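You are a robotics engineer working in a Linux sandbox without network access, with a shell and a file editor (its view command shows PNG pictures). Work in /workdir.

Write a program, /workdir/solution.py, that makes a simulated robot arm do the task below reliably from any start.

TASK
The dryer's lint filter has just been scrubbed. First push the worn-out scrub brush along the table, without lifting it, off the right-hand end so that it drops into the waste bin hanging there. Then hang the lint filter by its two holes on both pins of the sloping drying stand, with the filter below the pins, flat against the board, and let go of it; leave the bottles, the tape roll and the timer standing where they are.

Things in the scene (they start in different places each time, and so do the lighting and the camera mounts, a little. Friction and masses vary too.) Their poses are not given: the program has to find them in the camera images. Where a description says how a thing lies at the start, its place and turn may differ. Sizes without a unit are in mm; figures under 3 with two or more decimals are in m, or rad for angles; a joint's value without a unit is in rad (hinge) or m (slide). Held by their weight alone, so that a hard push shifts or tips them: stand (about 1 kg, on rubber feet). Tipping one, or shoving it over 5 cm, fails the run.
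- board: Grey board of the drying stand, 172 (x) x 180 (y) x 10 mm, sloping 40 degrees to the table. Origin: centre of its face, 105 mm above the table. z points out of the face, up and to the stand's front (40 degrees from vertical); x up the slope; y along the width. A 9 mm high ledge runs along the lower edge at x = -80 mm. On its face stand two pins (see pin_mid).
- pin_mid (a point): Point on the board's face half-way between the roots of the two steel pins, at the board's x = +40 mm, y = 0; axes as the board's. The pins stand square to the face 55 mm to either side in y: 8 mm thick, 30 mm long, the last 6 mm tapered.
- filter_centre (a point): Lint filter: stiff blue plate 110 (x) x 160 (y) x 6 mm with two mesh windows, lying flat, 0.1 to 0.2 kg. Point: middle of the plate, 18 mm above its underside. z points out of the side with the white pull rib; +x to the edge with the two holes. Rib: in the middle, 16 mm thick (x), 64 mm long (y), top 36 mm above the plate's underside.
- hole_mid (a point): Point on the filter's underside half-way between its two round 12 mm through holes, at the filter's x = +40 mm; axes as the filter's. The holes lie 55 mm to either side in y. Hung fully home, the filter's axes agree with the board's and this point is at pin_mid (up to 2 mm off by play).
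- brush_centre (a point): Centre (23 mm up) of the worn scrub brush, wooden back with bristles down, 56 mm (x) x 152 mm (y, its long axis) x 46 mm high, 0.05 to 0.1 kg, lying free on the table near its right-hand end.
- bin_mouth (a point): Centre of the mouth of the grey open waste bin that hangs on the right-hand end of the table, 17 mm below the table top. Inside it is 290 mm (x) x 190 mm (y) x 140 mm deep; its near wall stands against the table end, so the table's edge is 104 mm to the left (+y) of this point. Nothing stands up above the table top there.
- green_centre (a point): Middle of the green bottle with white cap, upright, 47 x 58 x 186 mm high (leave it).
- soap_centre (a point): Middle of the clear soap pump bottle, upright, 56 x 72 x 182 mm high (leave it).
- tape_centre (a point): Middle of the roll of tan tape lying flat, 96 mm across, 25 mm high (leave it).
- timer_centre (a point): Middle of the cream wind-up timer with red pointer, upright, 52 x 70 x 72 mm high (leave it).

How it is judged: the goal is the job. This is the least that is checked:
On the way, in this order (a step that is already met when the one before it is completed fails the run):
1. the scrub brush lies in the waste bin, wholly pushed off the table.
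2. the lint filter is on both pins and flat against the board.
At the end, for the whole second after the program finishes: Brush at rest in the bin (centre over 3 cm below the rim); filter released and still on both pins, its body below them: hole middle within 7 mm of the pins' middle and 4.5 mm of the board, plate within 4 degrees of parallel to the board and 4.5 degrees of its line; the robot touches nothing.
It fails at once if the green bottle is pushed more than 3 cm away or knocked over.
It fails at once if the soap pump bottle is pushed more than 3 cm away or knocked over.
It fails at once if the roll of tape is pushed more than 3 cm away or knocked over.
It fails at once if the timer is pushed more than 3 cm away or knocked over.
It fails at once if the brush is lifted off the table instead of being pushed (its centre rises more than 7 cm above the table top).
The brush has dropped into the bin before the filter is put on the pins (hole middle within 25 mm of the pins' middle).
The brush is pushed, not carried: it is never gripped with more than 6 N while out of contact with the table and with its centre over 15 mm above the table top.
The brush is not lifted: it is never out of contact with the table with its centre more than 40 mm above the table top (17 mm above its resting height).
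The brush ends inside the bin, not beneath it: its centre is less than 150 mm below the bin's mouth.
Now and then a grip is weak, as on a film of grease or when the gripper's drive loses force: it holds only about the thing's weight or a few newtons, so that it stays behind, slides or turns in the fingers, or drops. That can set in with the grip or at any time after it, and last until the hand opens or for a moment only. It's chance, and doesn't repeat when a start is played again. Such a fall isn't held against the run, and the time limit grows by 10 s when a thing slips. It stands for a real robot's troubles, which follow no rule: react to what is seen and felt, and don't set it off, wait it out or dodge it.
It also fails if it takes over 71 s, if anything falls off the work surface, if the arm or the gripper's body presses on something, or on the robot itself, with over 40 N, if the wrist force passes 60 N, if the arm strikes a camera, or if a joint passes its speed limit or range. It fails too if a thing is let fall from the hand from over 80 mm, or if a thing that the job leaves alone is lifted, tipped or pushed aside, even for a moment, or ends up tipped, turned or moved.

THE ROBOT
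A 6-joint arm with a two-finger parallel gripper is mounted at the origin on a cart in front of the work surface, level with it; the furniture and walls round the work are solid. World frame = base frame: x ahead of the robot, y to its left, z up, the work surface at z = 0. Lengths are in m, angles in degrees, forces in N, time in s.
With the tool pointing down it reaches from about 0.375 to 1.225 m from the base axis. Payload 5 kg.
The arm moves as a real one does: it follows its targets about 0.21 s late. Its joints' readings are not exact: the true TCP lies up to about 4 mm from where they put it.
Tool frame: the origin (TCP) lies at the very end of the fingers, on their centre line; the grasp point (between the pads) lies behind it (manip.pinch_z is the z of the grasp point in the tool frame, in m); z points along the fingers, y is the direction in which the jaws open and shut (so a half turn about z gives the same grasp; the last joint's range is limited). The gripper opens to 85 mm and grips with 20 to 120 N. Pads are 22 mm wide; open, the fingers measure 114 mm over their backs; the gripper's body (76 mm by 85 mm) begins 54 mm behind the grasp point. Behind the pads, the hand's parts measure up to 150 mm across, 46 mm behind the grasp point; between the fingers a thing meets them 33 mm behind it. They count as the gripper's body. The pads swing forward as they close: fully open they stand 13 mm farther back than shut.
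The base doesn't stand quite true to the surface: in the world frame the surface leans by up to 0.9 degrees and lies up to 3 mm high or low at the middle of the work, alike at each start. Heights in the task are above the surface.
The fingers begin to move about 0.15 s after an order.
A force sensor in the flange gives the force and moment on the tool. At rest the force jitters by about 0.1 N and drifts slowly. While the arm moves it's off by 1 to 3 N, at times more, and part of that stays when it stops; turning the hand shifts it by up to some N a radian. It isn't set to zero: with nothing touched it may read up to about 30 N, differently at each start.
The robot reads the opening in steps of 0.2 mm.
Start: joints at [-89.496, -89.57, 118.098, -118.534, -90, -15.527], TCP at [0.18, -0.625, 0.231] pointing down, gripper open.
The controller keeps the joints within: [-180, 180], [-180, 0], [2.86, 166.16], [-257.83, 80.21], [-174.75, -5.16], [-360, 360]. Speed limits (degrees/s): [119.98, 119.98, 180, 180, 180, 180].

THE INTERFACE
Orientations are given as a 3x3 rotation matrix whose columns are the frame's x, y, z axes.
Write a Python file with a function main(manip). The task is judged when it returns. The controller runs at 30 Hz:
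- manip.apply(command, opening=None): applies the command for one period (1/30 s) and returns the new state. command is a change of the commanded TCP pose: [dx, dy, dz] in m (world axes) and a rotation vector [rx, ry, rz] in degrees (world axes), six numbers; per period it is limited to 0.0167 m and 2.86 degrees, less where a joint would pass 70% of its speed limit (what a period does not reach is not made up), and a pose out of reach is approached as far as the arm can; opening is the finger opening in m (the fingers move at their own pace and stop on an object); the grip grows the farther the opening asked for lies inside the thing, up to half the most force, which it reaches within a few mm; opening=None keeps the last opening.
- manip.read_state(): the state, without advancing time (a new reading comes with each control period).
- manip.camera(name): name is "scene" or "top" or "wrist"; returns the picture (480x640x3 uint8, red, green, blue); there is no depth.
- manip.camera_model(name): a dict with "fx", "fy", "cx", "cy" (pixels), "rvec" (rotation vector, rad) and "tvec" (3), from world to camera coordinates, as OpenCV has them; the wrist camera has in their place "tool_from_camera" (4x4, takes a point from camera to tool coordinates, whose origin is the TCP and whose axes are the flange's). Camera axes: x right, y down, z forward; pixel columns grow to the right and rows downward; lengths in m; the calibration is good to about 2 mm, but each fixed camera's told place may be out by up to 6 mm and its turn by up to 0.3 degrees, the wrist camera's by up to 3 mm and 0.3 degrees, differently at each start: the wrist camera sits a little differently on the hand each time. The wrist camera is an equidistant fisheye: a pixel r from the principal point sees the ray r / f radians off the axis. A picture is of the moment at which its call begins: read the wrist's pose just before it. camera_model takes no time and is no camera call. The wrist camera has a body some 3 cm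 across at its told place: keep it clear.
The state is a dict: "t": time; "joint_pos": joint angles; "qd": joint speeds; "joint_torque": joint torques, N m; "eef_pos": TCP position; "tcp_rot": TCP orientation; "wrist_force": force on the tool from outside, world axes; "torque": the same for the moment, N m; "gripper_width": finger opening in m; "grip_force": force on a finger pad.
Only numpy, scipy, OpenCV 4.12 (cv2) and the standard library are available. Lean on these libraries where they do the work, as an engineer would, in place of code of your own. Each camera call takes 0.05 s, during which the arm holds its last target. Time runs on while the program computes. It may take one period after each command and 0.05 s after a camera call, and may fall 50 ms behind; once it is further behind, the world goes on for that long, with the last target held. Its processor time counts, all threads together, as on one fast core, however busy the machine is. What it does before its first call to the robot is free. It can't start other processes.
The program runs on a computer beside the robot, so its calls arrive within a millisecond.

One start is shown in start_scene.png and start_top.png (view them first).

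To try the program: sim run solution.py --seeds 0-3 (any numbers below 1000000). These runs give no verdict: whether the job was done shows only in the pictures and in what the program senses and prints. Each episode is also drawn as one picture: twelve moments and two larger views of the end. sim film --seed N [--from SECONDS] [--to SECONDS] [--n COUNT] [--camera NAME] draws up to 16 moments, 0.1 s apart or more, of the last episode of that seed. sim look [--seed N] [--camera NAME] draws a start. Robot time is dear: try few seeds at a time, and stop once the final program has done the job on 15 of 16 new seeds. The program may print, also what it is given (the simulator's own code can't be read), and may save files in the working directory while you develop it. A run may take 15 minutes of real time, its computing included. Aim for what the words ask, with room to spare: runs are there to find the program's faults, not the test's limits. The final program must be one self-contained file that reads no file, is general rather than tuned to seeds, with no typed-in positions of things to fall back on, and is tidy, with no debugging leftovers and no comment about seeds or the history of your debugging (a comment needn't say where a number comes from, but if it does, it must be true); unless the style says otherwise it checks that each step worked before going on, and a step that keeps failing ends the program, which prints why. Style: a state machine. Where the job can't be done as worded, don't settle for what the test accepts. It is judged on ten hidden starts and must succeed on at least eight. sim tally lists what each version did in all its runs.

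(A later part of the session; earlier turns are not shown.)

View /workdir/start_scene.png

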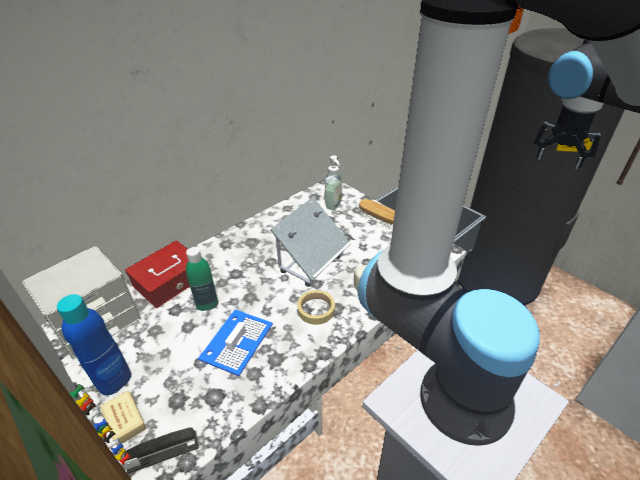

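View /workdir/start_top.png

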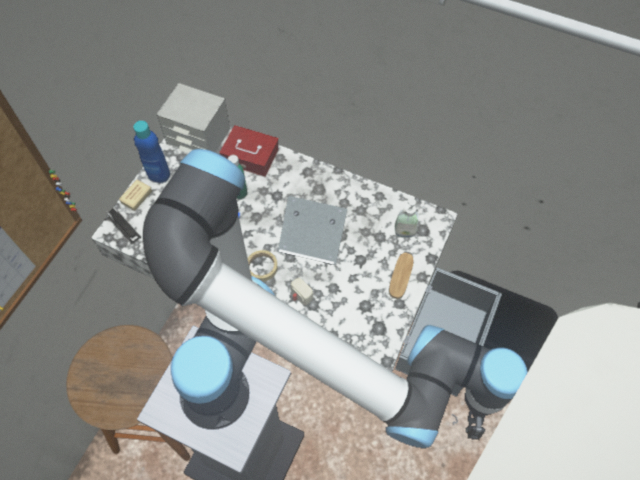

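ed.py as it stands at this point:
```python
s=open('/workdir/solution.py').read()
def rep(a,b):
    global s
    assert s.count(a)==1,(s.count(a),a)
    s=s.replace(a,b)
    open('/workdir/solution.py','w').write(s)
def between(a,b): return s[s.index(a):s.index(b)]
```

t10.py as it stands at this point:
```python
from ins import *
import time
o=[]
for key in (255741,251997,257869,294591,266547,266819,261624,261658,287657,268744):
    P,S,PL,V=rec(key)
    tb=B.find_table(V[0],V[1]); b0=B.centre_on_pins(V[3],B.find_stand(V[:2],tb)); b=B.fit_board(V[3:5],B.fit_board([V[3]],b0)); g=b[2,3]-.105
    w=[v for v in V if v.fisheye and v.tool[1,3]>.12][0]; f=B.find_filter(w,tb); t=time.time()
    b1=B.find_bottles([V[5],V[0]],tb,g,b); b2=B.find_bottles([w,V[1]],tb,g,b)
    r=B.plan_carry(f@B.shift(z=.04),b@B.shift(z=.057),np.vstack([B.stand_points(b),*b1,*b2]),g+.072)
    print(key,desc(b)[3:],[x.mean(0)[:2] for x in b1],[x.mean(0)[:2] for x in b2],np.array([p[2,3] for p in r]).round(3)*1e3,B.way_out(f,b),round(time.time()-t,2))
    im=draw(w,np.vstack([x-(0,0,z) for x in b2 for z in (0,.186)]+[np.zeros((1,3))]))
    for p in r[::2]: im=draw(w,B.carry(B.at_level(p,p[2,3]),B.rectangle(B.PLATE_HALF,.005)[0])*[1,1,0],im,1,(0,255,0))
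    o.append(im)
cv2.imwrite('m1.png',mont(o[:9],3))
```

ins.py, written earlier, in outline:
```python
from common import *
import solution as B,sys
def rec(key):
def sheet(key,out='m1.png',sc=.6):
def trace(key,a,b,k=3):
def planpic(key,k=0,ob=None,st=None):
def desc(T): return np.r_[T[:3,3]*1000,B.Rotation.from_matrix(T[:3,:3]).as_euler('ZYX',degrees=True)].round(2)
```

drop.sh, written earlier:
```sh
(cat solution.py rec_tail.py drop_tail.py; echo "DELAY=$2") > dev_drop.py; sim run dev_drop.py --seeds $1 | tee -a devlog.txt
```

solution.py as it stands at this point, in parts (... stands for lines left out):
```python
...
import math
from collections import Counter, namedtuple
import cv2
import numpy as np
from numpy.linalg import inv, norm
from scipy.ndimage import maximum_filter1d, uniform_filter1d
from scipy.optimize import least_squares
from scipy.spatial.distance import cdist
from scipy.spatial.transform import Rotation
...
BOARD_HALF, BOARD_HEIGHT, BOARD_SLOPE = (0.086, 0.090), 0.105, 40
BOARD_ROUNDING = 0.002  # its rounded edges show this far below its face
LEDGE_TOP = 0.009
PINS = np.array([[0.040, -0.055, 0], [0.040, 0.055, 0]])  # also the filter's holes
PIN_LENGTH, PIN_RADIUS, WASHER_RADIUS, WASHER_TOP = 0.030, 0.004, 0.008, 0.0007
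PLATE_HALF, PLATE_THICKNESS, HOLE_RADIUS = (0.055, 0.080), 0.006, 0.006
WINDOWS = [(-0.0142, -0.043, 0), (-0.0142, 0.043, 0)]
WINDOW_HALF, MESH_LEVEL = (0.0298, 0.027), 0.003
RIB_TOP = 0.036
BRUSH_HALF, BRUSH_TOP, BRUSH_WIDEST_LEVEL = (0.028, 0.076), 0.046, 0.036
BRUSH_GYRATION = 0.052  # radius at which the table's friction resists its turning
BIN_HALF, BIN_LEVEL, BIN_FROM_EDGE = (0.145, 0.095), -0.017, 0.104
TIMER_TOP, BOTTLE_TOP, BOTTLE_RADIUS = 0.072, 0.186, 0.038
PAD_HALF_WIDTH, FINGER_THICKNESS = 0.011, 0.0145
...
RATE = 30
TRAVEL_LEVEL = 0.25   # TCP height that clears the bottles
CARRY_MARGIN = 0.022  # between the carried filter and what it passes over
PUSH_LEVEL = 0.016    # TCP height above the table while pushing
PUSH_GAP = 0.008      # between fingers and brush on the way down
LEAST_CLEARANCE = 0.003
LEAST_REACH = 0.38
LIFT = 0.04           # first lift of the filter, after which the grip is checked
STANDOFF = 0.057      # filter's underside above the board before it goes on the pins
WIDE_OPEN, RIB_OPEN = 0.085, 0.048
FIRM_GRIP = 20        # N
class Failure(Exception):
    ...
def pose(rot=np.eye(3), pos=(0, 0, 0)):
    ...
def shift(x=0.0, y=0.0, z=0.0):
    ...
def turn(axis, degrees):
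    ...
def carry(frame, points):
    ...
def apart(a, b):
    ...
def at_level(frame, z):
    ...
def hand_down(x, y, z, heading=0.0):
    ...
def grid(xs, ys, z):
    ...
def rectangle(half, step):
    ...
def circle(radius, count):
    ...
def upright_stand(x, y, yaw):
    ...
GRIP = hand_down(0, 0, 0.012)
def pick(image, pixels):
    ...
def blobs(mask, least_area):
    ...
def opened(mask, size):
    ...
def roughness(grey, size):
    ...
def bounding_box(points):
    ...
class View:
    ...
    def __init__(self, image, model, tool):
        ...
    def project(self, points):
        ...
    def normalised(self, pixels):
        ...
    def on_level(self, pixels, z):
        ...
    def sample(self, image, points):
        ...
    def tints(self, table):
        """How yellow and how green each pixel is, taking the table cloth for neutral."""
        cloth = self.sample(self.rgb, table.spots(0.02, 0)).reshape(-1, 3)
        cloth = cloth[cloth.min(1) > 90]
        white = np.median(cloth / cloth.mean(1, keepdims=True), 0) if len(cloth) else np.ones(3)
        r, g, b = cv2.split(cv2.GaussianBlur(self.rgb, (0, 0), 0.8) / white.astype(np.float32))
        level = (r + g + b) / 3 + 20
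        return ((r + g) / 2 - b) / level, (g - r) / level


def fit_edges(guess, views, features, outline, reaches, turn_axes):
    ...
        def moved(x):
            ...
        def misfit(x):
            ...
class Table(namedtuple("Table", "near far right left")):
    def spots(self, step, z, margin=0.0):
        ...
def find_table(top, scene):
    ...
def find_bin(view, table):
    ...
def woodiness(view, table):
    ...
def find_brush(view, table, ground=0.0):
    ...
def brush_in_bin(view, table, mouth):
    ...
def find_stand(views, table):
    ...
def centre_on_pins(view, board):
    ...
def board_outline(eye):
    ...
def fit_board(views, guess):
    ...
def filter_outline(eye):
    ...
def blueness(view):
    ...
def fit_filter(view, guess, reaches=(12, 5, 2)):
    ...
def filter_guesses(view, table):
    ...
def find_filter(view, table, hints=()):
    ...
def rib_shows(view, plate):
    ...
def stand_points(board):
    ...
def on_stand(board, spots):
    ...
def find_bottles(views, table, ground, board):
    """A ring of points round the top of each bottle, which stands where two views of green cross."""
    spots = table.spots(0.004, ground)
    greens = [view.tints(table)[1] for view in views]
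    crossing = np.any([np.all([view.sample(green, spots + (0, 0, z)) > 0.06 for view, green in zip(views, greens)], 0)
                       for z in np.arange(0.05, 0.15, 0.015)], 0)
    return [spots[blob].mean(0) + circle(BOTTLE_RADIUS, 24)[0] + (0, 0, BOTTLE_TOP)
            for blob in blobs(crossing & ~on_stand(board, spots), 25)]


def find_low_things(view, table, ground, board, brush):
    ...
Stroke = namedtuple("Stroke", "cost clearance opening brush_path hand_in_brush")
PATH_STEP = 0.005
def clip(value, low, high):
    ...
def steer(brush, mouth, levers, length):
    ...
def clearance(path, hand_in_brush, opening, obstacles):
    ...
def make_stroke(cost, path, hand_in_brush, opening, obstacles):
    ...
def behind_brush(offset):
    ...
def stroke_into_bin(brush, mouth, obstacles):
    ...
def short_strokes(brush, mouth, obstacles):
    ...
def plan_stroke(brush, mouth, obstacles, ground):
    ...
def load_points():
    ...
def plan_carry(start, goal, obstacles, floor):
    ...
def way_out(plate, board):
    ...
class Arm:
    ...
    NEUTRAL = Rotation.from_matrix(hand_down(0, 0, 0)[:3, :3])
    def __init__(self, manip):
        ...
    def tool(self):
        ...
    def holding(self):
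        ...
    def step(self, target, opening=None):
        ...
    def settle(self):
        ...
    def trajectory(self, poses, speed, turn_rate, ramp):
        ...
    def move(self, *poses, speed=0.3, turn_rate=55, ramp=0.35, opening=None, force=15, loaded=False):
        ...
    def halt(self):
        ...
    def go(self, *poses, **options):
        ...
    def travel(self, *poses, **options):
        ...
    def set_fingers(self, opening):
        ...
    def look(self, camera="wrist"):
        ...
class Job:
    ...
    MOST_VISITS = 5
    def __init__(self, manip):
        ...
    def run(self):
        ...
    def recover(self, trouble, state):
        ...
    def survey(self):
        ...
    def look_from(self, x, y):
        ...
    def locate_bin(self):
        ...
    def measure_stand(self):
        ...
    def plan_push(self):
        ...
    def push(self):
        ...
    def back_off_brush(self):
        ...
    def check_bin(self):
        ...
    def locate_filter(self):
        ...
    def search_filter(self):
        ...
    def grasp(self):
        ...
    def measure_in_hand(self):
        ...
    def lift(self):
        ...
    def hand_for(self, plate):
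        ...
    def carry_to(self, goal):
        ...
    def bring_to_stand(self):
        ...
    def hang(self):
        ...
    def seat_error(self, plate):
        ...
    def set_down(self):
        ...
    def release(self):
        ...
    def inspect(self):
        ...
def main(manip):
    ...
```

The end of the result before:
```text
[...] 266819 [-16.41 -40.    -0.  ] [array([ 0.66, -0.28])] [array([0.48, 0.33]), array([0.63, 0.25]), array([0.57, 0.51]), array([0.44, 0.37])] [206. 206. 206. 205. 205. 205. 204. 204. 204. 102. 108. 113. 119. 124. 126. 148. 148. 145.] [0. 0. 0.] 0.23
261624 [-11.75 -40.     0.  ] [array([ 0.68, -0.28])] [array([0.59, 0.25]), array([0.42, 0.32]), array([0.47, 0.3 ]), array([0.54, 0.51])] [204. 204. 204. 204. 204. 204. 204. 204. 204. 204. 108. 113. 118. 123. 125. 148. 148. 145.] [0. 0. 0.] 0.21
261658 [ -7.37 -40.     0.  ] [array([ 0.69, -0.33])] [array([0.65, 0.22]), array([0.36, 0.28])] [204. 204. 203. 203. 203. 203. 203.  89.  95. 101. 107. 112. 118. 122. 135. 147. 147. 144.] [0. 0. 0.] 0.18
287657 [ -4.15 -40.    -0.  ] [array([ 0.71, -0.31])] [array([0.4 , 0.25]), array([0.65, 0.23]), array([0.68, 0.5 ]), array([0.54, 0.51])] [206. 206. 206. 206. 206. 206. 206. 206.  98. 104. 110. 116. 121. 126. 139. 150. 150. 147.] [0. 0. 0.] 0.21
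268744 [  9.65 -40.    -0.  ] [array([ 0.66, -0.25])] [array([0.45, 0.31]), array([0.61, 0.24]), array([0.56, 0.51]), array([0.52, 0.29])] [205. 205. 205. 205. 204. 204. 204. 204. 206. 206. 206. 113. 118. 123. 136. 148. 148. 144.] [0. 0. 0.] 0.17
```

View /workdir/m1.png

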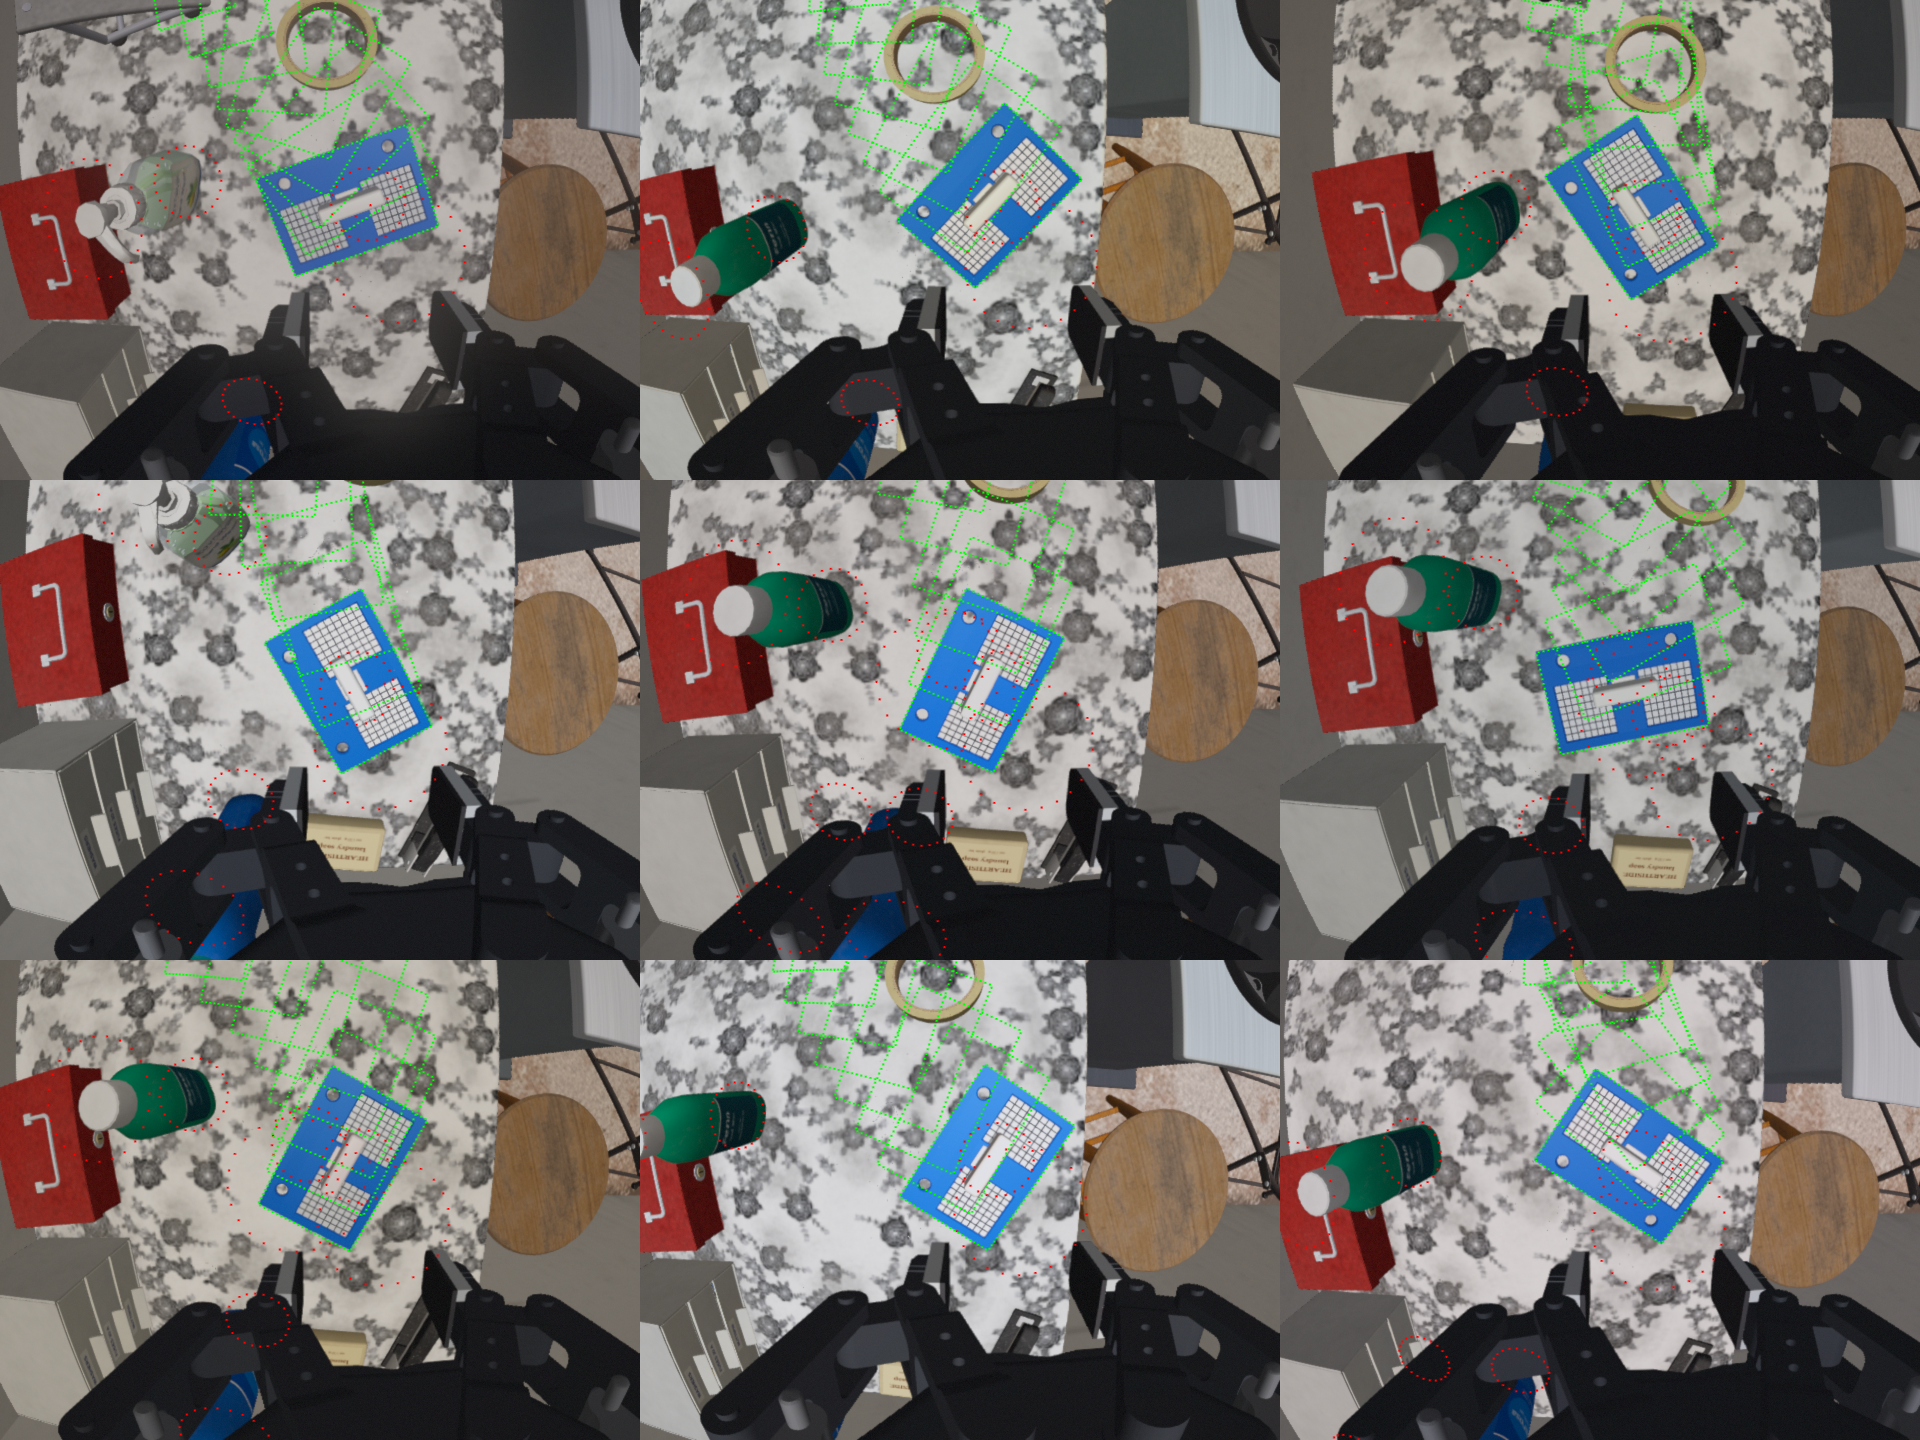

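```bash
cd /workdir; python3 - <<'E'
from ed import *
rep("(g - r) / level","(g - np.maximum(r, b)) / level")
rep('''    crossing = np.any([np.all([view.sample(green, spots + (0, 0, z)) > 0.06 for view, green in zip(views, greens)], 0)
                       for z in np.arange(0.05, 0.15, 0.015)], 0)
''','''    crossing = np.zeros(spots.shape[:2], bool)
    for z in np.arange(0.05, 0.15, 0.015):
        crossing |= np.all([view.sample(green, spots + (0, 0, z)) > 0.05 for view, green in zip(views, greens)], 0)
''')
E
python3 t10.py; python3 - <<'E'
from ins import *
for key in (255741,251997,257869,294591,266547,266819,261624,261658,287657,268744):
    P,S,PL,V=rec(key); tb=B.find_table(V[0],V[1]); w=[v for v in V if v.fisheye and v.tool[1,3]>.12][0]
    r=[]
    for vs in ([V[5],V[0]],[w,V[1]]):
        spots=tb.spots(.004,0); gs=[v.tints(tb)[1] for v in vs]
        for th in (.04,.05,.07):
            c=np.any([np.all([v.sample(g,spots+(0,0,z))>th for v,g in zip(vs,gs)],0) for z in np.arange(.05,.15,.015)],0)
            r.append([int(b.sum()) for b in B.blobs(c,5)])
    print(key,r)
E
```

```text
255741 [ 12.45 -40.    -0.  ] [array([ 0.73, -0.27])] [array([0.6 , 0.23])] [ 91.  91.  91.  91.  91.  91.  91.  90.  96. 102. 108. 114. 119. 124. 137. 149. 149. 145.] [0. 0. 0.] 0.25
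251997 [ -0.85 -40.     0.  ] [array([ 0.68, -0.29])] [array([0.62, 0.28])] [ 93.  93.  93.  93.  93.  93.  92.  92.  98. 104. 110. 116. 121. 141. 141. 151. 151. 147.] [0. 0. 0.] 0.28
257869 [-14.38 -40.     0.  ] [array([ 0.7 , -0.23])] [array([0.64, 0.27])] [206. 206.  92.  92.  92.  92.  92.  95.  97. 103. 109. 115. 120. 125. 138. 150. 150. 146.] [0. 0. 0.] 0.24
294591 [-13.93 -40.    -0.  ] [array([ 0.71, -0.29])] [array([0.57, 0.22])] [ 91. 205. 205. 205. 205. 205. 205. 205. 205. 209. 216. 216. 216. 124. 126. 149. 149. 145.] [0. 0. 0.] 0.23
266547 [ -9.1 -40.    0. ] [array([ 0.67, -0.32])] [array([0.61, 0.27])] [ 91.  91.  91.  91.  91.  91.  91.  91.  97. 103. 109. 115. 120. 125. 127. 149. 149. 146.] [0. 0. 0.] 0.22
266819 [-16.41 -40.    -0.  ] [array([ 0.66, -0.28])] [array([0.64, 0.24])] [ 92.  92.  92.  92.  91.  91.  91.  90.  96. 102. 108. 113. 119. 124. 126. 148. 148. 145.] [0. 0. 0.] 0.2
261624 [-11.75 -40.     0.  ] [array([ 0.68, -0.28])] [array([0.6 , 0.25])] [ 90.  90.  90.  90.  90.  90.  90.  90.  96. 102. 108. 113. 118. 123. 125. 148. 148. 145.] [0. 0. 0.] 0.21
261658 [ -7.37 -40.     0.  ] [array([ 0.69, -0.33])] [array([0.65, 0.22])] [ 90.  90.  90.  90.  90.  89.  89.  89.  95. 101. 107. 112. 118. 122. 135. 147. 147. 144.] [0. 0. 0.] 0.23
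287657 [ -4.15 -40.    -0.  ] [array([ 0.71, -0.31])] [array([0.65, 0.23])] [ 92.  92.  92.  92.  92.  92.  92.  92.  98. 104. 110. 116. 121. 126. 139. 150. 150. 147.] [0. 0. 0.] 0.22
268744 [  9.65 -40.    -0.  ] [array([ 0.67, -0.25])] [array([0.61, 0.24])] [204. 204.  91.  91.  90.  90.  90.  90.  96. 102. 107. 113. 118. 123. 136. 148. 148. 144.] [0. 0. 0.] 0.19
255741 [[247], [243], [235], [189], [166], [90, 38]]
251997 [[217], [204], [164], [333], [328], [324]]
257869 [[254, 13, 6], [232, 8, 6], [198, 5], [250], [249], [247]]
294591 [[236], [231], [219], [205, 6], [193, 6], [169]]
266547 [[290], [271], [228], [327], [308, 14], [301, 12]]
266819 [[233], [222], [201], [276, 24], [274, 21], [268, 17]]
261624 [[94], [90], [74], [310], [307], [297]]
261658 [[289], [278], [250], [425], [415], [412]]
287657 [[299], [276], [210], [345], [344], [340]]
268744 [[375], [363], [332], [197], [182], [166]]
```

```bash
cd /workdir; sh drop.sh 5,6,8 "{261658:0.9,287657:1.5,258247:1.5}" | grep -v -E 'brush in tool|survey|locate_bin|stroke'; python3 -c "
from ins import *
diffs([261658,287657,258247])
o=[]
for k in (261658,287657,258247):
    P,S,PL,V=rec(k); W=[p for p in P if p[0]=='wrist']; i=[j for j,p in enumerate(W) if p[3]['gripper_width']<.02][1]
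    o+=[cv2.resize(p[1][...,::-1],None,fx=.6,fy=.6) for p in (W[i+1:i+5]+[W[-1]]*5)[:4]+[W[-1]]]
cv2.imwrite('m1.png',mont(o,5))"
```

View /workdir/m1.png

View /workdir/m2.png

```text
seed 5: ran (44.82 s, 0.27 s of it while the program computed)
  peaks (forces smoothed over 0.04 s; joint_speed as a share of its limit): {'wrist_N': 13.19, 'joint_speed': 0.45}
  printed:
    key 261658
      2.5 s  measure_stand
      6.0 s  plan_push
      8.0 s  push
     14.7 s  check_bin
     16.5 s  locate_filter
     19.6 s  grasp
       inhand [0.0011 0.3903] [-1.1 -0.  -0.1] [-0.1 -0.3 -0.2] 58.8
     23.8 s  lift
     24.9 s  bring_to_stand
             the filter did not get to the stand
     27.1 s  set_down
     27.1 s  release
     28.9 s  inspect
       seat [300.48  50.29  46.23] [-209.2  208.3   56.6]
             the filter does not hang on the pins
     28.9 s  locate_filter
     30.3 s  grasp
       inhand [0.0012 0.4289] [-1.2  0.1 -0.2] [-0.1 -0.3 -0.2] 60.6
     34.2 s  lift
     35.4 s  bring_to_stand
     37.9 s  hang
       seat [0.23 0.03 0.07] [-0.2 -0.1 -0. ]
     41.6 s  release
     43.4 s  inspect
       seat [1.67 0.44 0.47] [-1.6 -0.  -0.1]
    Done: the brush is in the bin and the filter hangs on both pins.
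seed 6: ran (51.71 s, 0.23 s of it while the program computed)
  peaks (forces smoothed over 0.04 s; joint_speed as a share of its limit): {'wrist_N': 13.94, 'joint_speed': 0.41}
  printed:
    key 287657
      2.5 s  measure_stand
      5.8 s  plan_push
      7.7 s  push
     15.5 s  check_bin
     17.5 s  locate_filter
     20.5 s  grasp
       inhand [0.0015 0.129 ] [-1.5 -0.  -0.3] [-0.1 -0.  -0. ] 59.2
     25.0 s  lift
     26.2 s  bring_to_stand
             the filter did not get to the stand
     29.0 s  set_down
     29.0 s  release
     30.8 s  inspect
             the filter does not hang on the pins
     30.8 s  locate_filter
             the filter is not where it was expected
     32.5 s  search_filter
     34.5 s  locate_filter
     37.1 s  grasp
       inhand [0.0014 0.1818] [-1.4 -0.1 -0.1] [-0.1 -0.2 -0. ] 59.8
     41.0 s  lift
     42.2 s  bring_to_stand
     44.7 s  hang
       seat [0.22 0.19 0.06] [-0.2  0.1 -0.1]
     48.5 s  release
     50.3 s  inspect
       seat [1.99 0.35 0.37] [-1.9  0.1 -0. ]
    Done: the brush is in the bin and the filter hangs on both pins.
seed 8: stopped at 45.98 s: the force at the wrist passed 60 N (45.98 s, 0.31 s of it while the program computed)
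  peaks (forces smoothed over 0.04 s; joint_speed as a share of its limit): {'wrist_N': 72.44, 'joint_speed': 0.42}
  printed:
    key 258247
      2.5 s  measure_stand
      6.3 s  plan_push
      8.4 s  push
     17.0 s  check_bin
     18.9 s  locate_filter
     21.8 s  grasp
     26.2 s  lift
       inhand None [ 0.8 -0.1 -0.2] [-0.2 -0.2 -0.2] 0.0
             the grip does not hold the filter
     27.5 s  set_down
     27.5 s  release
     29.3 s  inspect
       seat [339.74  64.44  70.11] [-223.2  195.5   47.8]
             the filter does not hang on the pins
     29.3 s  locate_filter
     31.5 s  grasp
     35.9 s  lift
     37.1 s  bring_to_stand
             the filter did not get to the stand
     39.8 s  set_down
     39.8 s  release
     41.6 s  inspect
             the filter does not hang on the pins
     41.6 s  locate_filter
     43.4 s  grasp
seed 5 drawn, picture: /workdir/pics/film_43_5.png
seed 6 drawn, picture: /workdir/pics/film_43_6.png
seed 8 drawn, picture: /workdir/pics/film_43_8.png
3 run
```

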